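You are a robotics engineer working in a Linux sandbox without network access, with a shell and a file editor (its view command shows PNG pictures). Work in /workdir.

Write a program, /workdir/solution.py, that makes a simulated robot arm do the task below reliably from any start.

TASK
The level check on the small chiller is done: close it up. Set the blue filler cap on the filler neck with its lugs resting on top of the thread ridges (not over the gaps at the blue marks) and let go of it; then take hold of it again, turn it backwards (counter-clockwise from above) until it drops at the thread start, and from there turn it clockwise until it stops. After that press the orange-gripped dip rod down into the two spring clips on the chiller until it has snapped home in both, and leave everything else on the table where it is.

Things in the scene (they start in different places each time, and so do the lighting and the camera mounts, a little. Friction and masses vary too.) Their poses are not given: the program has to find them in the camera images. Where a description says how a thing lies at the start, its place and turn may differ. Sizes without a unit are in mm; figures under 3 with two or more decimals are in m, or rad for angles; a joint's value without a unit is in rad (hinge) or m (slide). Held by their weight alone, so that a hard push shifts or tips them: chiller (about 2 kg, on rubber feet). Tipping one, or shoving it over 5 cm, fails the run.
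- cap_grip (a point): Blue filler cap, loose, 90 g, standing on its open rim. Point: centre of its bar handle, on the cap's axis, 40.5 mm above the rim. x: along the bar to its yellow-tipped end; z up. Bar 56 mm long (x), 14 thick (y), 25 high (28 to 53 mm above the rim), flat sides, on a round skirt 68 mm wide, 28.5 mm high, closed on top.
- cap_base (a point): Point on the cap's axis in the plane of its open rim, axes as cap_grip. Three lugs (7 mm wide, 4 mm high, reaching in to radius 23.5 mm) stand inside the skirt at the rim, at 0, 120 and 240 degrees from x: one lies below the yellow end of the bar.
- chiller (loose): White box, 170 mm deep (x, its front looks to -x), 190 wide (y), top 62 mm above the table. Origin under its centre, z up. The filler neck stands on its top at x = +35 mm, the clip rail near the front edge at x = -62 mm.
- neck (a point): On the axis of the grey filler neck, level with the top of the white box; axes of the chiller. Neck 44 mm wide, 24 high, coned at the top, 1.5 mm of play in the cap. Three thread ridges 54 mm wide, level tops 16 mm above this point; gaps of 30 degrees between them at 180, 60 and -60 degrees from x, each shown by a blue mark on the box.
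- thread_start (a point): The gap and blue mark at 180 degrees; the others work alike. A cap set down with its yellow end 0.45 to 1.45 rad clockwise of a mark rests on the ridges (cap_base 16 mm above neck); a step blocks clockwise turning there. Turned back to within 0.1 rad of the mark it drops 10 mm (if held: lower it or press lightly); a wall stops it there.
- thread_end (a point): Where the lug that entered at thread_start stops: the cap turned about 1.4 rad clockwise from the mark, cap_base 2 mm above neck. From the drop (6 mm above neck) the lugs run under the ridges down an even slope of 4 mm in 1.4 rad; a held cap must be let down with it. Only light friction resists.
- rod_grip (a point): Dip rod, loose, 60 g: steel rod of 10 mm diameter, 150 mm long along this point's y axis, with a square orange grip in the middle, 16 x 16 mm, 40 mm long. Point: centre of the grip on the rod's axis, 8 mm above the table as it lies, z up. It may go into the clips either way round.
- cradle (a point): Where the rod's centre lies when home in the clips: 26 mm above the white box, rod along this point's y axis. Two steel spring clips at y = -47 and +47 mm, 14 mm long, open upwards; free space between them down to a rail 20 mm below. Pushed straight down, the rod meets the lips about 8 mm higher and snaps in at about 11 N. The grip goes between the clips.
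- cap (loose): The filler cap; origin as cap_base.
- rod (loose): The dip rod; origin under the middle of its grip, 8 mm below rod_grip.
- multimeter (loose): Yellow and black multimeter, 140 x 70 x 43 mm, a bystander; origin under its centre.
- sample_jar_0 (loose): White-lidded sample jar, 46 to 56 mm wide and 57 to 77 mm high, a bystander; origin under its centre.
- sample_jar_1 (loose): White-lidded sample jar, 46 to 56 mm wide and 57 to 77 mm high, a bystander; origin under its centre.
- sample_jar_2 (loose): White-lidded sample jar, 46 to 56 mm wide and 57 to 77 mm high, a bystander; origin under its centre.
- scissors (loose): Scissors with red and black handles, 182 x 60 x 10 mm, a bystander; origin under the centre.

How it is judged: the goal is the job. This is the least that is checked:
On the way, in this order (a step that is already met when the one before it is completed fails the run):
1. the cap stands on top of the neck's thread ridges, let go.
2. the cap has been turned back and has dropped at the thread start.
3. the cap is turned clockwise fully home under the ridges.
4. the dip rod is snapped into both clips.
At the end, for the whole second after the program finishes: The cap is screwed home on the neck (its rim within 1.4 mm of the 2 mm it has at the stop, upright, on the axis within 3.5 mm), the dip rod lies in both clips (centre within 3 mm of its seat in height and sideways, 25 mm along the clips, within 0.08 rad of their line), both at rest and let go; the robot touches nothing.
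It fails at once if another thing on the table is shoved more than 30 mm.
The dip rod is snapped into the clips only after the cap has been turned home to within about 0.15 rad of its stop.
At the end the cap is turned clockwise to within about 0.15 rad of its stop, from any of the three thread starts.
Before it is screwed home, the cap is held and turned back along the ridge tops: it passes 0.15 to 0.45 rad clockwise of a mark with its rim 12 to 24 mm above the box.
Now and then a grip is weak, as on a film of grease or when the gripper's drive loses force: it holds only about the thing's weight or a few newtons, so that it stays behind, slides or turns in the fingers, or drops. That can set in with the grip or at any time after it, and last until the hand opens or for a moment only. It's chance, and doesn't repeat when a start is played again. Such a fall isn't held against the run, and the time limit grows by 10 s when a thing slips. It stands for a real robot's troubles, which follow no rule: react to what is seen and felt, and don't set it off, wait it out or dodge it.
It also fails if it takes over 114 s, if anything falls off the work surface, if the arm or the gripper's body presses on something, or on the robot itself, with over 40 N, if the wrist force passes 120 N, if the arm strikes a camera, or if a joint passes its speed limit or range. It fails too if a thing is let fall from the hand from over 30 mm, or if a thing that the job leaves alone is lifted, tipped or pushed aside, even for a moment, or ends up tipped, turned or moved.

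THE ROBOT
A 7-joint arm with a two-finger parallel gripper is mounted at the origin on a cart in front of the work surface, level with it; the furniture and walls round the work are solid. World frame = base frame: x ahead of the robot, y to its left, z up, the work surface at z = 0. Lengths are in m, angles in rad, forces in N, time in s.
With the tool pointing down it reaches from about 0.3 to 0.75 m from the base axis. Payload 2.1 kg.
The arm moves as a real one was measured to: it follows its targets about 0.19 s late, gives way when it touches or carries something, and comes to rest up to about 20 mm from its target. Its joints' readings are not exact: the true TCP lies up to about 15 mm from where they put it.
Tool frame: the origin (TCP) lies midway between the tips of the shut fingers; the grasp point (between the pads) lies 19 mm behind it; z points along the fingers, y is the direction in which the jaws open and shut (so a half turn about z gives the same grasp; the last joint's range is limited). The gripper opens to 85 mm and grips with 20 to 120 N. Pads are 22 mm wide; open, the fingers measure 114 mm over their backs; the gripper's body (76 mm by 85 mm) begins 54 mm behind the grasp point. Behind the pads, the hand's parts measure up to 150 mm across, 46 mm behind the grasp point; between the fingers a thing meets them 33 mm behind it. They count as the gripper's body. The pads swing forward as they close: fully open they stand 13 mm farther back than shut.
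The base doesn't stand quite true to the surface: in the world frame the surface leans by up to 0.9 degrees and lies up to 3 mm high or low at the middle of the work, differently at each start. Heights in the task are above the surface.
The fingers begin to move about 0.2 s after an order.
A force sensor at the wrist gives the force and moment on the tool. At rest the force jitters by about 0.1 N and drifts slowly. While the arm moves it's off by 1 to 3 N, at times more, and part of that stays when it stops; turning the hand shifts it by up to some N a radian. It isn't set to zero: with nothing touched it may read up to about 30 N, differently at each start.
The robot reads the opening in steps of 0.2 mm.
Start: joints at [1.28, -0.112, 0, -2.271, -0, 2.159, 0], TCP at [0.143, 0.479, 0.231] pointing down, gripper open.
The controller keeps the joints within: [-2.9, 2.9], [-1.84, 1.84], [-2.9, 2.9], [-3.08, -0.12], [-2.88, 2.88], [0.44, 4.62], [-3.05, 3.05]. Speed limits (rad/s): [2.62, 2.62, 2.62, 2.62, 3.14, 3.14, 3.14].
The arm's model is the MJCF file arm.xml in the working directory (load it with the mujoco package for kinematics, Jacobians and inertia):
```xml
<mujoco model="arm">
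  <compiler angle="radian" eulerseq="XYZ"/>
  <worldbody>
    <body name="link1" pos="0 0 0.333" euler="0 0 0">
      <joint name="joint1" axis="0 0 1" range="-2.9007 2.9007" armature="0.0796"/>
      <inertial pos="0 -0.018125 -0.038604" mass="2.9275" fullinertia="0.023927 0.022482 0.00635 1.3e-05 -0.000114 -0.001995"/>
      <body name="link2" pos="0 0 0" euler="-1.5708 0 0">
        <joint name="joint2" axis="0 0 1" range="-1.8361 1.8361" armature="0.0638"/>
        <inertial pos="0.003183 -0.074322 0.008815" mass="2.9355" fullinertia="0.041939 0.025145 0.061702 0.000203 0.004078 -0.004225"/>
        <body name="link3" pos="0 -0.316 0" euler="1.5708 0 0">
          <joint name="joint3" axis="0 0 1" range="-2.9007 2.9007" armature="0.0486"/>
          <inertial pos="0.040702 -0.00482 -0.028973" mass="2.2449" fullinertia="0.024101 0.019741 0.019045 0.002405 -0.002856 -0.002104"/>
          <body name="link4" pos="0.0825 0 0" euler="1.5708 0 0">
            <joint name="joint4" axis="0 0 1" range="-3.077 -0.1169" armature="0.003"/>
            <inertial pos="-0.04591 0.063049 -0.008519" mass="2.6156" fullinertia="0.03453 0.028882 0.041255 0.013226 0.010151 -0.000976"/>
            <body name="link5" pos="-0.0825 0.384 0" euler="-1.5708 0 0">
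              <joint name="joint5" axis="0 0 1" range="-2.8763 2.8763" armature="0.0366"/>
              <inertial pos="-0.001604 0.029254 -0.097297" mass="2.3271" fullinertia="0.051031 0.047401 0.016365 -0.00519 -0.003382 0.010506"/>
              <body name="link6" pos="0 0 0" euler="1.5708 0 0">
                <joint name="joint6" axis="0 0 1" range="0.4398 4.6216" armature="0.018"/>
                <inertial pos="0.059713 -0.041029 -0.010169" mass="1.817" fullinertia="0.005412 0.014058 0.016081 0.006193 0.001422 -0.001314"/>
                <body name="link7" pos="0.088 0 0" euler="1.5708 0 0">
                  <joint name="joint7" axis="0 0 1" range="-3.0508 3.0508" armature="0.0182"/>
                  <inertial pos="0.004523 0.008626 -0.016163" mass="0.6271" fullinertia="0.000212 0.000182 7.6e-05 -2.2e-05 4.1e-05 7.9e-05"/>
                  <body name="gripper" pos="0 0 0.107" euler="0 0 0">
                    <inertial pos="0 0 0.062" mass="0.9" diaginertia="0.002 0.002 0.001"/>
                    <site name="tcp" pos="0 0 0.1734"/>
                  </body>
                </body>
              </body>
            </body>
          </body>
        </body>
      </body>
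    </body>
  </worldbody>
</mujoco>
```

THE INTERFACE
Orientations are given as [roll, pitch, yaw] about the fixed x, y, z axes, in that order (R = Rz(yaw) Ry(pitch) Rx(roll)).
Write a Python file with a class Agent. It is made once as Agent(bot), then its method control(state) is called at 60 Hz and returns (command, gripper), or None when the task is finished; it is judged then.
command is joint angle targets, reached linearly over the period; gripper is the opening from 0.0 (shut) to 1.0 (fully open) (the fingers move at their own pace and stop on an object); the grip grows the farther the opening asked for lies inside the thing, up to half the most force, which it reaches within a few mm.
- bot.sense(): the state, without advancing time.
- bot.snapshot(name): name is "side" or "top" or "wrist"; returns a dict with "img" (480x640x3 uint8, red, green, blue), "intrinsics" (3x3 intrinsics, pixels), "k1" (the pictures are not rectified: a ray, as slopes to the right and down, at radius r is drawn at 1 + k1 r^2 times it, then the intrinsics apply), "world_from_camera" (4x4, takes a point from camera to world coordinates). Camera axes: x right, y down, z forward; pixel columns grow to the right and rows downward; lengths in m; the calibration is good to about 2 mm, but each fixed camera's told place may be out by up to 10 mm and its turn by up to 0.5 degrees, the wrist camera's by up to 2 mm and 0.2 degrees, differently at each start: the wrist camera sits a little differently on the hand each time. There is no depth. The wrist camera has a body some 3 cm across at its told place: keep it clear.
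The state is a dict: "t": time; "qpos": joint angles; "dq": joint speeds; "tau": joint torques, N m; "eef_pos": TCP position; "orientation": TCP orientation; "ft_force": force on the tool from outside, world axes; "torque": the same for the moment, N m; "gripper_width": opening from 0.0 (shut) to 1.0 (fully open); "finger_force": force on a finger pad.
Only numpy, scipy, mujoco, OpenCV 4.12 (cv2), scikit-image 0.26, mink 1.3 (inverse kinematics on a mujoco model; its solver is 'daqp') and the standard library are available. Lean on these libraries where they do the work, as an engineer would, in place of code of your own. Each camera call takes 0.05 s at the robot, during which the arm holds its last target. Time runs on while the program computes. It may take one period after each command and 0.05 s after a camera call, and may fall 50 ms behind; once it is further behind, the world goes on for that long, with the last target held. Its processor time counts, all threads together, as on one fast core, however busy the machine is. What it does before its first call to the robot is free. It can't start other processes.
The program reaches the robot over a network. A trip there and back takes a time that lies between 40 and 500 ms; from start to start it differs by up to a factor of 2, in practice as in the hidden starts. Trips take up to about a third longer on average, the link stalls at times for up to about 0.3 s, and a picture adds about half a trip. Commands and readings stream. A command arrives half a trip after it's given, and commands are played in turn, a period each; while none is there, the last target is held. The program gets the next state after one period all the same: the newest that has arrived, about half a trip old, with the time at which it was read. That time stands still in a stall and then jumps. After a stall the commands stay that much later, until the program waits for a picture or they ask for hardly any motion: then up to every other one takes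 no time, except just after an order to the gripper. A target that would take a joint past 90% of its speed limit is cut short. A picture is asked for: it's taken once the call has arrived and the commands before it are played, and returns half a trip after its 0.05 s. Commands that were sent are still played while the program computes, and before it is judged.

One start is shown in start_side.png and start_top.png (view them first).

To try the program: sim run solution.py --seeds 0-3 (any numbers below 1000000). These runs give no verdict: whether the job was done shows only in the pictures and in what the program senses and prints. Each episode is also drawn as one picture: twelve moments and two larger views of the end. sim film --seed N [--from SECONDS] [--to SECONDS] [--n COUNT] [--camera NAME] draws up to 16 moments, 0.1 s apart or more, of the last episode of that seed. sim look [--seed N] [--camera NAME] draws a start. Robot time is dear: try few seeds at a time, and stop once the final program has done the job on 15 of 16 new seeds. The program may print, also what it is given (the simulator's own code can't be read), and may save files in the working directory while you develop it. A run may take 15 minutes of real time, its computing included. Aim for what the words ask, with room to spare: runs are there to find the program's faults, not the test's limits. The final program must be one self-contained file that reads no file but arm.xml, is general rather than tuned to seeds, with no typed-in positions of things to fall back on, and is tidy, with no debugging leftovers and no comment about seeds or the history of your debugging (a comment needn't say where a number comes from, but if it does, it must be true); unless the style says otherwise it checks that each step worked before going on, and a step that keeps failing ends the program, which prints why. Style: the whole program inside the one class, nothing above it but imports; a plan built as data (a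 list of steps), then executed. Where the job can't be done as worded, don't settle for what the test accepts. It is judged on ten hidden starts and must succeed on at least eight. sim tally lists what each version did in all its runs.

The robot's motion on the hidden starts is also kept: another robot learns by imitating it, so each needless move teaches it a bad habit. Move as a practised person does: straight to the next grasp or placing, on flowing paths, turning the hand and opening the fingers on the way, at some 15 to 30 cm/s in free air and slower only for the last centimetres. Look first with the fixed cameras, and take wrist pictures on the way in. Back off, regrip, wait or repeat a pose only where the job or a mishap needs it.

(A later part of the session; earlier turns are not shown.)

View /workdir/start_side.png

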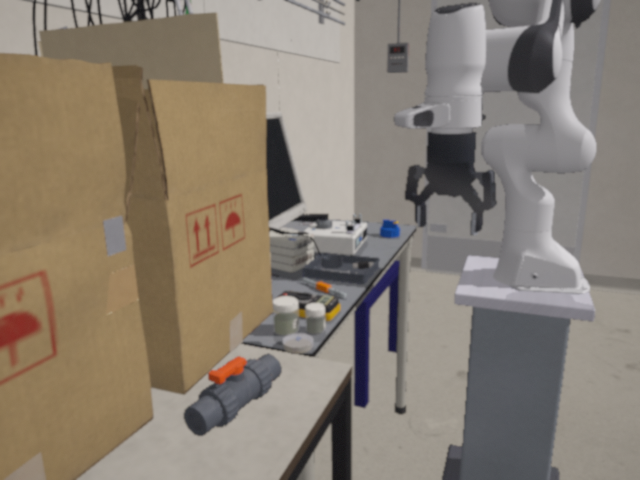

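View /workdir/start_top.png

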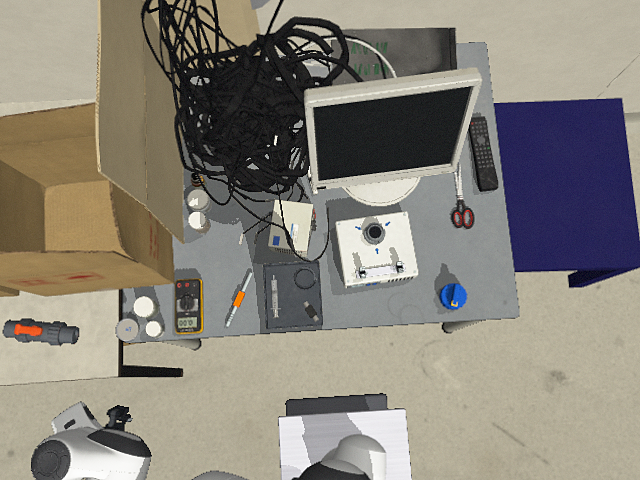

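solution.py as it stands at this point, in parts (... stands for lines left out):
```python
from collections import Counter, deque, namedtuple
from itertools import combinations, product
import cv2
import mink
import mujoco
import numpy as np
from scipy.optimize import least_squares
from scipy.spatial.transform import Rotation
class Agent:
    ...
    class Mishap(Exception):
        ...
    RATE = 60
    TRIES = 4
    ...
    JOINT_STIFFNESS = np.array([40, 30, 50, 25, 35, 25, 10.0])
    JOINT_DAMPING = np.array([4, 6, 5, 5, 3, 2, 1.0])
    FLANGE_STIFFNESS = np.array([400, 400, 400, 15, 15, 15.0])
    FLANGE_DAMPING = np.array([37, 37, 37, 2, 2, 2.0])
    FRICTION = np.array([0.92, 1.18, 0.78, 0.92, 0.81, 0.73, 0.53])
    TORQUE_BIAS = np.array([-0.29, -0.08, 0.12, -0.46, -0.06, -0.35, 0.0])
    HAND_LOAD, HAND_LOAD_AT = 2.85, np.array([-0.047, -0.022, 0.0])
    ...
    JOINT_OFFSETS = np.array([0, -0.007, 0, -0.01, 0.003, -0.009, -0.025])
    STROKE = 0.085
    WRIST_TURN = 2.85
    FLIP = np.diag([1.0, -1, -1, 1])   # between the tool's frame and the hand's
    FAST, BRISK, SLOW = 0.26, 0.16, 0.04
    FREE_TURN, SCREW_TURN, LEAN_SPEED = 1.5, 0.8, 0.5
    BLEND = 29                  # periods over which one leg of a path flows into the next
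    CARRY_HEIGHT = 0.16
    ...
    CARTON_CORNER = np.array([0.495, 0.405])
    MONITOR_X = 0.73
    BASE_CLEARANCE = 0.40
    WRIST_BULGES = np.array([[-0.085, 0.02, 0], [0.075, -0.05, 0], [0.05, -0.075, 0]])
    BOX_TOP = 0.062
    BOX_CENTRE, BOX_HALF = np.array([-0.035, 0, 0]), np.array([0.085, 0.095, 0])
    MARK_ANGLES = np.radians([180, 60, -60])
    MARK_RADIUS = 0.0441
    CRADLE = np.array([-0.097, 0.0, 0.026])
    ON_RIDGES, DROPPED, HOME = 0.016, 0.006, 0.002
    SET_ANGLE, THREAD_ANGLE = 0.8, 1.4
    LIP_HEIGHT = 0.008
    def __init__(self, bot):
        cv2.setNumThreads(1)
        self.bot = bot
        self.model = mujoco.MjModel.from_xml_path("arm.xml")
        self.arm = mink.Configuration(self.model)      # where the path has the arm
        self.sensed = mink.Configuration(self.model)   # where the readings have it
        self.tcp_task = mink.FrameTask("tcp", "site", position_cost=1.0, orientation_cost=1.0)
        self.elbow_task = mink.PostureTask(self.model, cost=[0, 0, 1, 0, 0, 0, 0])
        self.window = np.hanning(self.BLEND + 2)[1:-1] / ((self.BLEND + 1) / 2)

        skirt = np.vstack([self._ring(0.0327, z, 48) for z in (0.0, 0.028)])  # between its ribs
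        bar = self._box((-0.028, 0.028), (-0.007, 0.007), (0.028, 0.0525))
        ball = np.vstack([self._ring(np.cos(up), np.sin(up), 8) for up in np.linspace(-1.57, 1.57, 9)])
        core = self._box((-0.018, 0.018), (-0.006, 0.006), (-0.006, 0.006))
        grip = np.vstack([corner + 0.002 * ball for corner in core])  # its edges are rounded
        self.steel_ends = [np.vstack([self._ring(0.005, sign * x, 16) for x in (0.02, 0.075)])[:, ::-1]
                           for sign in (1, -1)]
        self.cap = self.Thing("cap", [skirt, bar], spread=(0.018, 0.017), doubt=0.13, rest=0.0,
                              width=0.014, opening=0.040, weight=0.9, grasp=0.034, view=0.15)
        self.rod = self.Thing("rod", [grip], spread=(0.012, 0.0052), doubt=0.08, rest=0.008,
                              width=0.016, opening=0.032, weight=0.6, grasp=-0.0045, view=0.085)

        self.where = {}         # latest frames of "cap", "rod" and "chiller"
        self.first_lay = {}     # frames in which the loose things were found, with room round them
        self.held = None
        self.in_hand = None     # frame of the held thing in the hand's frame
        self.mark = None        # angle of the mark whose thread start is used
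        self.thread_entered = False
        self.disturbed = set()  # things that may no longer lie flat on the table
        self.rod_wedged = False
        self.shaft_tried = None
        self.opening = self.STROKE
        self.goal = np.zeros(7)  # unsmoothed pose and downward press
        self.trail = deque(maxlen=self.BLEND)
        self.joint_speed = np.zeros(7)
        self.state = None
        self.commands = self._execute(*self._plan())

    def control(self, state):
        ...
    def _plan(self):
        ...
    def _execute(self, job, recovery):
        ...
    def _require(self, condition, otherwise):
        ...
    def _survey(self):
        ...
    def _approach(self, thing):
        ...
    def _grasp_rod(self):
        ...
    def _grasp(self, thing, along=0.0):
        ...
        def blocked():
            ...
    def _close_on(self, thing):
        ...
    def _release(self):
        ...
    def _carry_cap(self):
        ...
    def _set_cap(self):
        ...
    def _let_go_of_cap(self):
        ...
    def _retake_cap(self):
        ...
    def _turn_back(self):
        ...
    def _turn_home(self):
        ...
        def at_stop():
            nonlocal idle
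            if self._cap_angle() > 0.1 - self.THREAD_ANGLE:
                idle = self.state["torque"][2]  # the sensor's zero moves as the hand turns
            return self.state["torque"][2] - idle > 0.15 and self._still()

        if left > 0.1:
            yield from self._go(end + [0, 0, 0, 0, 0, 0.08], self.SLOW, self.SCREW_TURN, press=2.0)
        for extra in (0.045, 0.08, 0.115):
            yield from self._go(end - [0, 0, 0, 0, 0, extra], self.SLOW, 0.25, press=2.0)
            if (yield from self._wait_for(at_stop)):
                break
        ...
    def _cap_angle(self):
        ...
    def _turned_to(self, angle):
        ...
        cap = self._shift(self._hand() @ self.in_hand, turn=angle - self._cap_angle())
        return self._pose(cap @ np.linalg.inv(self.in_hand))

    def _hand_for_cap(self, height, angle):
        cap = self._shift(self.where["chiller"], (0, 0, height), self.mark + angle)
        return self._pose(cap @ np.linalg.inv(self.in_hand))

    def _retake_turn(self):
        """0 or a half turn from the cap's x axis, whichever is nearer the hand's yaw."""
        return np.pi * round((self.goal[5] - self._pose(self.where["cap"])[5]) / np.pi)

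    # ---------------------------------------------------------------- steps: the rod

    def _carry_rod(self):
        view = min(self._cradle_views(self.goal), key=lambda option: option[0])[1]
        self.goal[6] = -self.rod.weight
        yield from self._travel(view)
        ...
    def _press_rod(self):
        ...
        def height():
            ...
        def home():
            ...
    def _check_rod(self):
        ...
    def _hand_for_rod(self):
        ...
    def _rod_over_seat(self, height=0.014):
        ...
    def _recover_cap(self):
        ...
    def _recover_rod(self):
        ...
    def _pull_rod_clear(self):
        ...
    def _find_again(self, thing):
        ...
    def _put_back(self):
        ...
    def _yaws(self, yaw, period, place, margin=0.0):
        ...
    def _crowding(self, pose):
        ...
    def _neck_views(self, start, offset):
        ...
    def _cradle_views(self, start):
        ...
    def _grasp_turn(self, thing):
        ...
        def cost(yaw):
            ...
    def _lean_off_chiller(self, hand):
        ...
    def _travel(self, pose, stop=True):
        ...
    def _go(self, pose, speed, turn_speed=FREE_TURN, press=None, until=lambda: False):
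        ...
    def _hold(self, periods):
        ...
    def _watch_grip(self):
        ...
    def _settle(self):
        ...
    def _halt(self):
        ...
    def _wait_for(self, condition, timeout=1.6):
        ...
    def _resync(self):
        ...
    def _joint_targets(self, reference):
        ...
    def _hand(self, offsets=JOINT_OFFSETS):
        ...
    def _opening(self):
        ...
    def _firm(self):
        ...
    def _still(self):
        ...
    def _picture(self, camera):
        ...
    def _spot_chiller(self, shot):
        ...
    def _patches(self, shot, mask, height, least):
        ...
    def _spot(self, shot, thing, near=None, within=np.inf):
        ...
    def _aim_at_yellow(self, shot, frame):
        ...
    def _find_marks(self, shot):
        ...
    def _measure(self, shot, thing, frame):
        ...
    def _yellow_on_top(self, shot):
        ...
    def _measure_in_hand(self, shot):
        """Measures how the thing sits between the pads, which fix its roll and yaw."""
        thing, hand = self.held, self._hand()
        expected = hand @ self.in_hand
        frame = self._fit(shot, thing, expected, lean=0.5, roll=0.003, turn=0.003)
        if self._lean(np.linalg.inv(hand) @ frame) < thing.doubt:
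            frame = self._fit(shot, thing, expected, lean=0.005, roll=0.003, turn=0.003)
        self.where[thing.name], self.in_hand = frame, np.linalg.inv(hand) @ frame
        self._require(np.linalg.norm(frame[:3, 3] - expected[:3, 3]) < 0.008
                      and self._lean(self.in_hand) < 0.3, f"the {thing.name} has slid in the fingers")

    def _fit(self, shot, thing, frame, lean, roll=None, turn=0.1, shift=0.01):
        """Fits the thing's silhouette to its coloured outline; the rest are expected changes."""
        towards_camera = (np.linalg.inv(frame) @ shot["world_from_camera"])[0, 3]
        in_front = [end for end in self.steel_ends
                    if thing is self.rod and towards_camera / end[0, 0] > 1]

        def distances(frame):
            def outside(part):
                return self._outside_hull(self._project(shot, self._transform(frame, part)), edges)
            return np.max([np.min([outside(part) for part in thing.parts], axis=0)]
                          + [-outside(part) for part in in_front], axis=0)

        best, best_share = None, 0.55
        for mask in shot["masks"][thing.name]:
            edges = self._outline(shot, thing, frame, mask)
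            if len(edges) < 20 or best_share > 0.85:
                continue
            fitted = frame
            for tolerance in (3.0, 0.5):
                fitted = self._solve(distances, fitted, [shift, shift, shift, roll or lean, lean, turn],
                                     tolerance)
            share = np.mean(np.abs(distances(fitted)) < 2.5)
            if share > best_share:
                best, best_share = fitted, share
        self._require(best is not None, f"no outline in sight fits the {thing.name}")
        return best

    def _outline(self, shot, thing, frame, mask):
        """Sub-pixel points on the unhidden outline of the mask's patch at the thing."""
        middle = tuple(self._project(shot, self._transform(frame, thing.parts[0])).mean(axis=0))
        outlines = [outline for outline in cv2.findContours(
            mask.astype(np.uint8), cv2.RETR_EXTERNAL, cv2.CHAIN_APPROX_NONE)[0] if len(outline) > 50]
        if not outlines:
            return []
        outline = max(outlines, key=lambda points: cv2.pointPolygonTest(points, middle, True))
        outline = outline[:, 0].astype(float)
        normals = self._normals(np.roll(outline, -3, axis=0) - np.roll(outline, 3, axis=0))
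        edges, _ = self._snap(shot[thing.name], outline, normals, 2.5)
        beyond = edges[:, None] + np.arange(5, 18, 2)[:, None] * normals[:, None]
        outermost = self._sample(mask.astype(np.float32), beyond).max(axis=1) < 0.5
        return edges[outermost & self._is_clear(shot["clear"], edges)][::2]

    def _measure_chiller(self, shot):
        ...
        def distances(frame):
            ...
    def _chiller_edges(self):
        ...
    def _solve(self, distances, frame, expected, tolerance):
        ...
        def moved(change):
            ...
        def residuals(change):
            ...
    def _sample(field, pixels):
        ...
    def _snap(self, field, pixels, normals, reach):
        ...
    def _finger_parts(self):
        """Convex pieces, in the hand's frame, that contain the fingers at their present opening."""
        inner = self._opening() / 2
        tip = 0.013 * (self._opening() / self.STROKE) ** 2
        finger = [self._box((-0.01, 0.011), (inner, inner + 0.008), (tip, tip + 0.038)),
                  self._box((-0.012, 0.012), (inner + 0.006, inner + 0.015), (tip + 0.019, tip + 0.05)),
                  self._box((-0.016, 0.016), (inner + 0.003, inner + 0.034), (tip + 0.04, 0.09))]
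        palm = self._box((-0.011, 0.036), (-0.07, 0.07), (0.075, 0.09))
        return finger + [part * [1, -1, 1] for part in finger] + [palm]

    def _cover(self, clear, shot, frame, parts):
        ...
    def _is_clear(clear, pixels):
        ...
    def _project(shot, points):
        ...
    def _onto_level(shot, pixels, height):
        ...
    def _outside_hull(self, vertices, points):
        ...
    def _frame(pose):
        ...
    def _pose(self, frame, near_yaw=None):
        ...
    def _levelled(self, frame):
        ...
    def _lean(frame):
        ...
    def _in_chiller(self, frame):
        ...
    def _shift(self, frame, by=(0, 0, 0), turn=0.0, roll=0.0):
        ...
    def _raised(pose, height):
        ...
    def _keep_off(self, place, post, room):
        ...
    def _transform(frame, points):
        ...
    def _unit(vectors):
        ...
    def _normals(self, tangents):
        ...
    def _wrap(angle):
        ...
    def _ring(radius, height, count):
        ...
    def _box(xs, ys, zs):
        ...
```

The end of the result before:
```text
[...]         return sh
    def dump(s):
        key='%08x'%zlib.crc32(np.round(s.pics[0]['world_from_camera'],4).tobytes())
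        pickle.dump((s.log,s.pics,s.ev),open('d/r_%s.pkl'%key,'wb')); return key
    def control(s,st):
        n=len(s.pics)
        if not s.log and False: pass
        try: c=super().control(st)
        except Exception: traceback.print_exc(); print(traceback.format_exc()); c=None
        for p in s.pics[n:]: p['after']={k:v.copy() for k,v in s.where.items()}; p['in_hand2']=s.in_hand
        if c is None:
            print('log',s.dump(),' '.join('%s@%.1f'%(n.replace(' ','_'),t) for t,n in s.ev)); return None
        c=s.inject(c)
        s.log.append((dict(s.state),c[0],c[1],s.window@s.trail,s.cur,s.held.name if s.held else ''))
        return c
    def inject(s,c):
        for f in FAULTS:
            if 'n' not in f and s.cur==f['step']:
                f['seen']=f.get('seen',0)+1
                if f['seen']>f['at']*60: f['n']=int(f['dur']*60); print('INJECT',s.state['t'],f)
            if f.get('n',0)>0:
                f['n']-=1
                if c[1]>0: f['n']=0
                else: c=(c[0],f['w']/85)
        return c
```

```bash
cd /workdir && awk 'length>100{print FILENAME":"NR": "length": "$0}' solution.py; python -m pyflakes solution.py 2>&1 | head; for n in $(grep -oP '^    def \K\w+' solution.py) $(grep -oP '\b[A-Z_]{4,}\b' solution.py | sort -u); do c=$(grep -ow "$n" solution.py | wc -l); [ $c -lt 2 ] && echo unused $n; done; sim tally
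```

```text
solution.py:79: 103:         ball = np.vstack([self._ring(np.cos(up), np.sin(up), 8) for up in np.linspace(-1.57, 1.57, 9)])
solution.py:82: 103:         self.steel_ends = [np.vstack([self._ring(0.005, sign * x, 16) for x in (0.02, 0.075)])[:, ::-1]
solution.py:284: 102:         hand = self._pose(self._shift(self.where["cap"], (0, 0, self.cap.grasp), self._retake_turn()))
solution.py:472: 103:             options = [self._pose(self._shift(self._frame([*lay[:5], yaw]), -self.in_hand[:3, 3]), yaw)
solution.py:695: 101:             kernel = sum(sign * area / area.sum() for sign, area in zip((1, -1, 0.5, -0.5), regions))
solution.py:737: 102:         ring = np.vstack([self._ring(radius, 0.048, 180) for radius in np.arange(0.02, 0.031, 0.002)])
solution.py:738: 105:         yellow = self._sample(shot["yellow"], self._project(shot, self._transform(frame, ring[None])))[0]
solution.py:790: 102:                       and self._lean(self.in_hand) < 0.3, f"the {thing.name} has slid in the fingers")
solution.py:811: 104:                 fitted = self._solve(distances, fitted, [shift, shift, shift, roll or lean, lean, turn],
solution.py:823: 101:             mask.astype(np.uint8), cv2.RETR_EXTERNAL, cv2.CHAIN_APPROX_NONE)[0] if len(outline) > 50]
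solution.py:853: 111:             falls = self._sample(field, shifted - 1.5 * normals) - self._sample(field, shifted + 1.5 * normals)
solution.py:868: 101:             frame = self._solve(distances, frame, [0.004, 0.004, 0.004, 0.01, 0.01, 0.02], tolerance)
solution.py:869: 103:         self._require(np.sum(np.abs(distances(frame)) < 1.0) > 25, "the chiller is not where expected")
solution.py:917: 104:                   self._box((-0.012, 0.012), (inner + 0.006, inner + 0.015), (tip + 0.019, tip + 0.05)),
solution.py:925: 101:             hull = cv2.convexHull(self._project(shot, self._transform(frame, part)).astype(np.int32))
unused __init__
unused control
unused CHAIN_APPROX_NONE
unused INTER_CUBIC
unused RETR_EXTERNAL
version 1, probe0.py: 2 runs, on seeds 1-2; peak wrist force 0 N, highest fall 0 mm, largest shift of a thing to be left alone 0 mm
version 2, probe1.py: 1 runs, on seeds 1; peak wrist force 1 N, highest fall 0 mm, largest shift of a thing to be left alone 0 mm
version 3, probe2.py: 3 runs, on seeds 2-4; peak wrist force 2 N, highest fall 0 mm, largest shift of a thing to be left alone 0 mm
version 4, dev.py: 1 runs, on seeds 1; peak wrist force 16 N, highest fall 8 mm, largest shift of a thing to be left alone 33 mm
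version 5, dev.py: 2 runs, on seeds 2-3; peak wrist force 21 N, highest fall 0 mm, largest shift of a thing to be left alone 0 mm
version 6, dev.py: 6 runs, on seeds 4-9; peak wrist force 29 N, highest fall 0 mm, largest shift of a thing to be left alone 0 mm
version 7, dev.py: 6 runs, on seeds 8-13; peak wrist force 30 N, highest fall 0 mm, largest shift of a thing to be left alone 0 mm
version 8, dev.py: 4 runs, on seeds 14-17; peak wrist force 23 N, highest fall 71 mm, largest shift of a thing to be left alone 0 mm
version 9, dev.py: 4 runs, on seeds 18-21; peak wrist force 41 N, highest fall 98 mm, largest shift of a thing to be left alone 0 mm
version 10, dev.py: 2 runs, on seeds 19-20; peak wrist force 30 N, highest fall 98 mm, largest shift of a thing to be left alone 0 mm
version 11, dev.py: 1 runs, on seeds 22; peak wrist force 29 N, highest fall 8 mm, largest shift of a thing to be left alone 0 mm
version 12, dev.py: 1 runs, on seeds 23; peak wrist force 30 N, highest fall 0 mm, largest shift of a thing to be left alone 0 mm
The program as it stands hasn't run.
```

```bash
cd /workdir && cp solution.py sol_bak.py && python - <<'E'
s=open('solution.py').read()
def r(a,b):
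    global s
    assert s.count(a)==1,a
    s=s.replace(a,b)
r('''        ball = np.vstack([self._ring(np.cos(up), np.sin(up), 8) for up in np.linspace(-1.57, 1.57, 9)])
''','''        latitudes = np.linspace(-1.57, 1.57, 9)
        ball = np.vstack([self._ring(np.cos(up), np.sin(up), 8) for up in latitudes])
''')
r('''        self.steel_ends = [np.vstack([self._ring(0.005, sign * x, 16) for x in (0.02, 0.075)])[:, ::-1]
                           for sign in (1, -1)]
''','''        steel = np.vstack([self._ring(0.005, x, 16) for x in (0.02, 0.075)])[:, ::-1]
        self.steel_ends = [steel, steel * [-1, 1, 1]]
''')
r('''        self.thread_entered = False
        self.disturbed = set()  # things that may no longer lie flat on the table
        self.rod_wedged = False
        self.shaft_tried = None
''','''        self.thread_entered = False
        self.disturbed = set()  # things that may no longer lie flat on the table
        self.rod_wedged = False  # the fallen rod's grip could not be taken
        self.shaft_tried = None  # place on its shaft at which taking it failed too
''')
r('''        hand = self._pose(self._shift(self.where["cap"], (0, 0, self.cap.grasp), self._retake_turn()))
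''','''        turn = np.pi * round((self.goal[5] - self._pose(self.where["cap"])[5]) / np.pi)
        hand = self._pose(self._shift(self.where["cap"], (0, 0, self.cap.grasp), turn))
''')
r('''    def _retake_turn(self):
        """0 or a half turn from the cap's x axis, whichever is nearer the hand's yaw."""
        return np.pi * round((self.goal[5] - self._pose(self.where["cap"])[5]) / np.pi)

''','')
r('''            options = [self._pose(self._shift(self._frame([*lay[:5], yaw]), -self.in_hand[:3, 3]), yaw)
''','''            to_hand = -self.in_hand[:3, 3]
            options = [self._pose(self._shift(self._frame([*lay[:5], yaw]), to_hand), yaw)
''')
r('''            kernel = sum(sign * area / area.sum() for sign, area in zip((1, -1, 0.5, -0.5), regions))
''','''            weights = (1, -1, 0.5, -0.5)
            kernel = sum(weight * area / area.sum() for weight, area in zip(weights, regions))
''')
r('''        ring = np.vstack([self._ring(radius, 0.048, 180) for radius in np.arange(0.02, 0.031, 0.002)])
        yellow = self._sample(shot["yellow"], self._project(shot, self._transform(frame, ring[None])))[0]
''','''        radii = np.arange(0.02, 0.031, 0.002)
        ring = np.vstack([self._ring(radius, 0.048, 180) for radius in radii])
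        pixels = self._project(shot, self._transform(frame, ring[None]))
        yellow = self._sample(shot["yellow"], pixels)[0]
''')
r('''        self._require(np.linalg.norm(frame[:3, 3] - expected[:3, 3]) < 0.008
                      and self._lean(self.in_hand) < 0.3, f"the {thing.name} has slid in the fingers")
''','''        slid = np.linalg.norm(frame[:3, 3] - expected[:3, 3])
        self._require(slid < 0.008 and self._lean(self.in_hand) < 0.3,
                      f"the {thing.name} has slid in the fingers")
''')
r('''        best, best_share = None, 0.55
''','''        expected = [shift, shift, shift, roll or lean, lean, turn]
        best, best_share = None, 0.55
''')
r('''                fitted = self._solve(distances, fitted, [shift, shift, shift, roll or lean, lean, turn],
                                     tolerance)
''','''                fitted = self._solve(distances, fitted, expected, tolerance)
''')
r('''        outlines = [outline for outline in cv2.findContours(
            mask.astype(np.uint8), cv2.RETR_EXTERNAL, cv2.CHAIN_APPROX_NONE)[0] if len(outline) > 50]
''','''        found, _ = cv2.findContours(mask.astype(np.uint8), cv2.RETR_EXTERNAL, cv2.CHAIN_APPROX_NONE)
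        outlines = [outline for outline in found if len(outline) > 50]
''')
r('''            falls = self._sample(field, shifted - 1.5 * normals) - self._sample(field, shifted + 1.5 * normals)
''','''            falls = (self._sample(field, shifted - 1.5 * normals)
                     - self._sample(field, shifted + 1.5 * normals))
''')
r('''            frame = self._solve(distances, frame, [0.004, 0.004, 0.004, 0.01, 0.01, 0.02], tolerance)
        self._require(np.sum(np.abs(distances(frame)) < 1.0) > 25, "the chiller is not where expected")
''','''            frame = self._solve(distances, frame, 3 * [0.004] + [0.01, 0.01, 0.02], tolerance)
        matching = np.sum(np.abs(distances(frame)) < 1.0)
        self._require(matching > 25, "the chiller is not where expected")
''')
r('''        finger = [self._box((-0.01, 0.011), (inner, inner + 0.008), (tip, tip + 0.038)),
                  self._box((-0.012, 0.012), (inner + 0.006, inner + 0.015), (tip + 0.019, tip + 0.05)),
                  self._box((-0.016, 0.016), (inner + 0.003, inner + 0.034), (tip + 0.04, 0.09))]
''','''        finger = [self._box((-0.01, 0.011), (0, 0.008), (tip, tip + 0.038)),
                  self._box((-0.012, 0.012), (0.006, 0.015), (tip + 0.019, tip + 0.05)),
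                  self._box((-0.016, 0.016), (0.003, 0.034), (tip + 0.04, 0.09))]
        finger = [part + [0, inner, 0] for part in finger]
''')
r('''            hull = cv2.convexHull(self._project(shot, self._transform(frame, part)).astype(np.int32))
''','''            pixels = self._project(shot, self._transform(frame, part))
            hull = cv2.convexHull(pixels.astype(np.int32))
''')
r('''            if (yield from self._wait_for(at_stop)):
''','''            if (yield from self._wait_for(at_stop)) or not self._firm():
''')
open('solution.py','w').write(s)
E
awk 'length>100' solution.py; sim run solution.py --seeds 100-103
```

```text
seed 100: ran (35.18 s, 0.22 s of it while the program computed)
  peaks (forces smoothed over 0.04 s; joint_speed as a share of its limit): {'wrist_N': 28.82, 'joint_speed': 0.52}
  printed:
    33.7 s: the cap is home and the rod is in its clips.
seed 101: ran (35.13 s, 0.2 s of it while the program computed)
  peaks (forces smoothed over 0.04 s; joint_speed as a share of its limit): {'wrist_N': 28.73, 'joint_speed': 0.51}
  printed:
    33.7 s: the cap is home and the rod is in its clips.
seed 102: ran (35.68 s, 0.24 s of it while the program computed)
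  peaks (forces smoothed over 0.04 s; joint_speed as a share of its limit): {'wrist_N': 28.68, 'joint_speed': 0.55}
  printed:
    34.2 s: the cap is home and the rod is in its clips.
seed 103: ran (31.12 s, 0.22 s of it while the program computed)
  peaks (forces smoothed over 0.04 s; joint_speed as a share of its limit): {'wrist_N': 27.52, 'joint_speed': 0.61}
  printed:
    29.7 s: the cap is home and the rod is in its clips.
seed 100 drawn, picture: /workdir/pics/film_37_100.png
seed 101 drawn, picture: /workdir/pics/film_37_101.png
seed 102 drawn, picture: /workdir/pics/film_37_102.png
seed 103 drawn, picture: /workdir/pics/film_37_103.png
4 run
```

View /workdir/pics/film_37_100.png

View /workdir/pics/film_37_103.png

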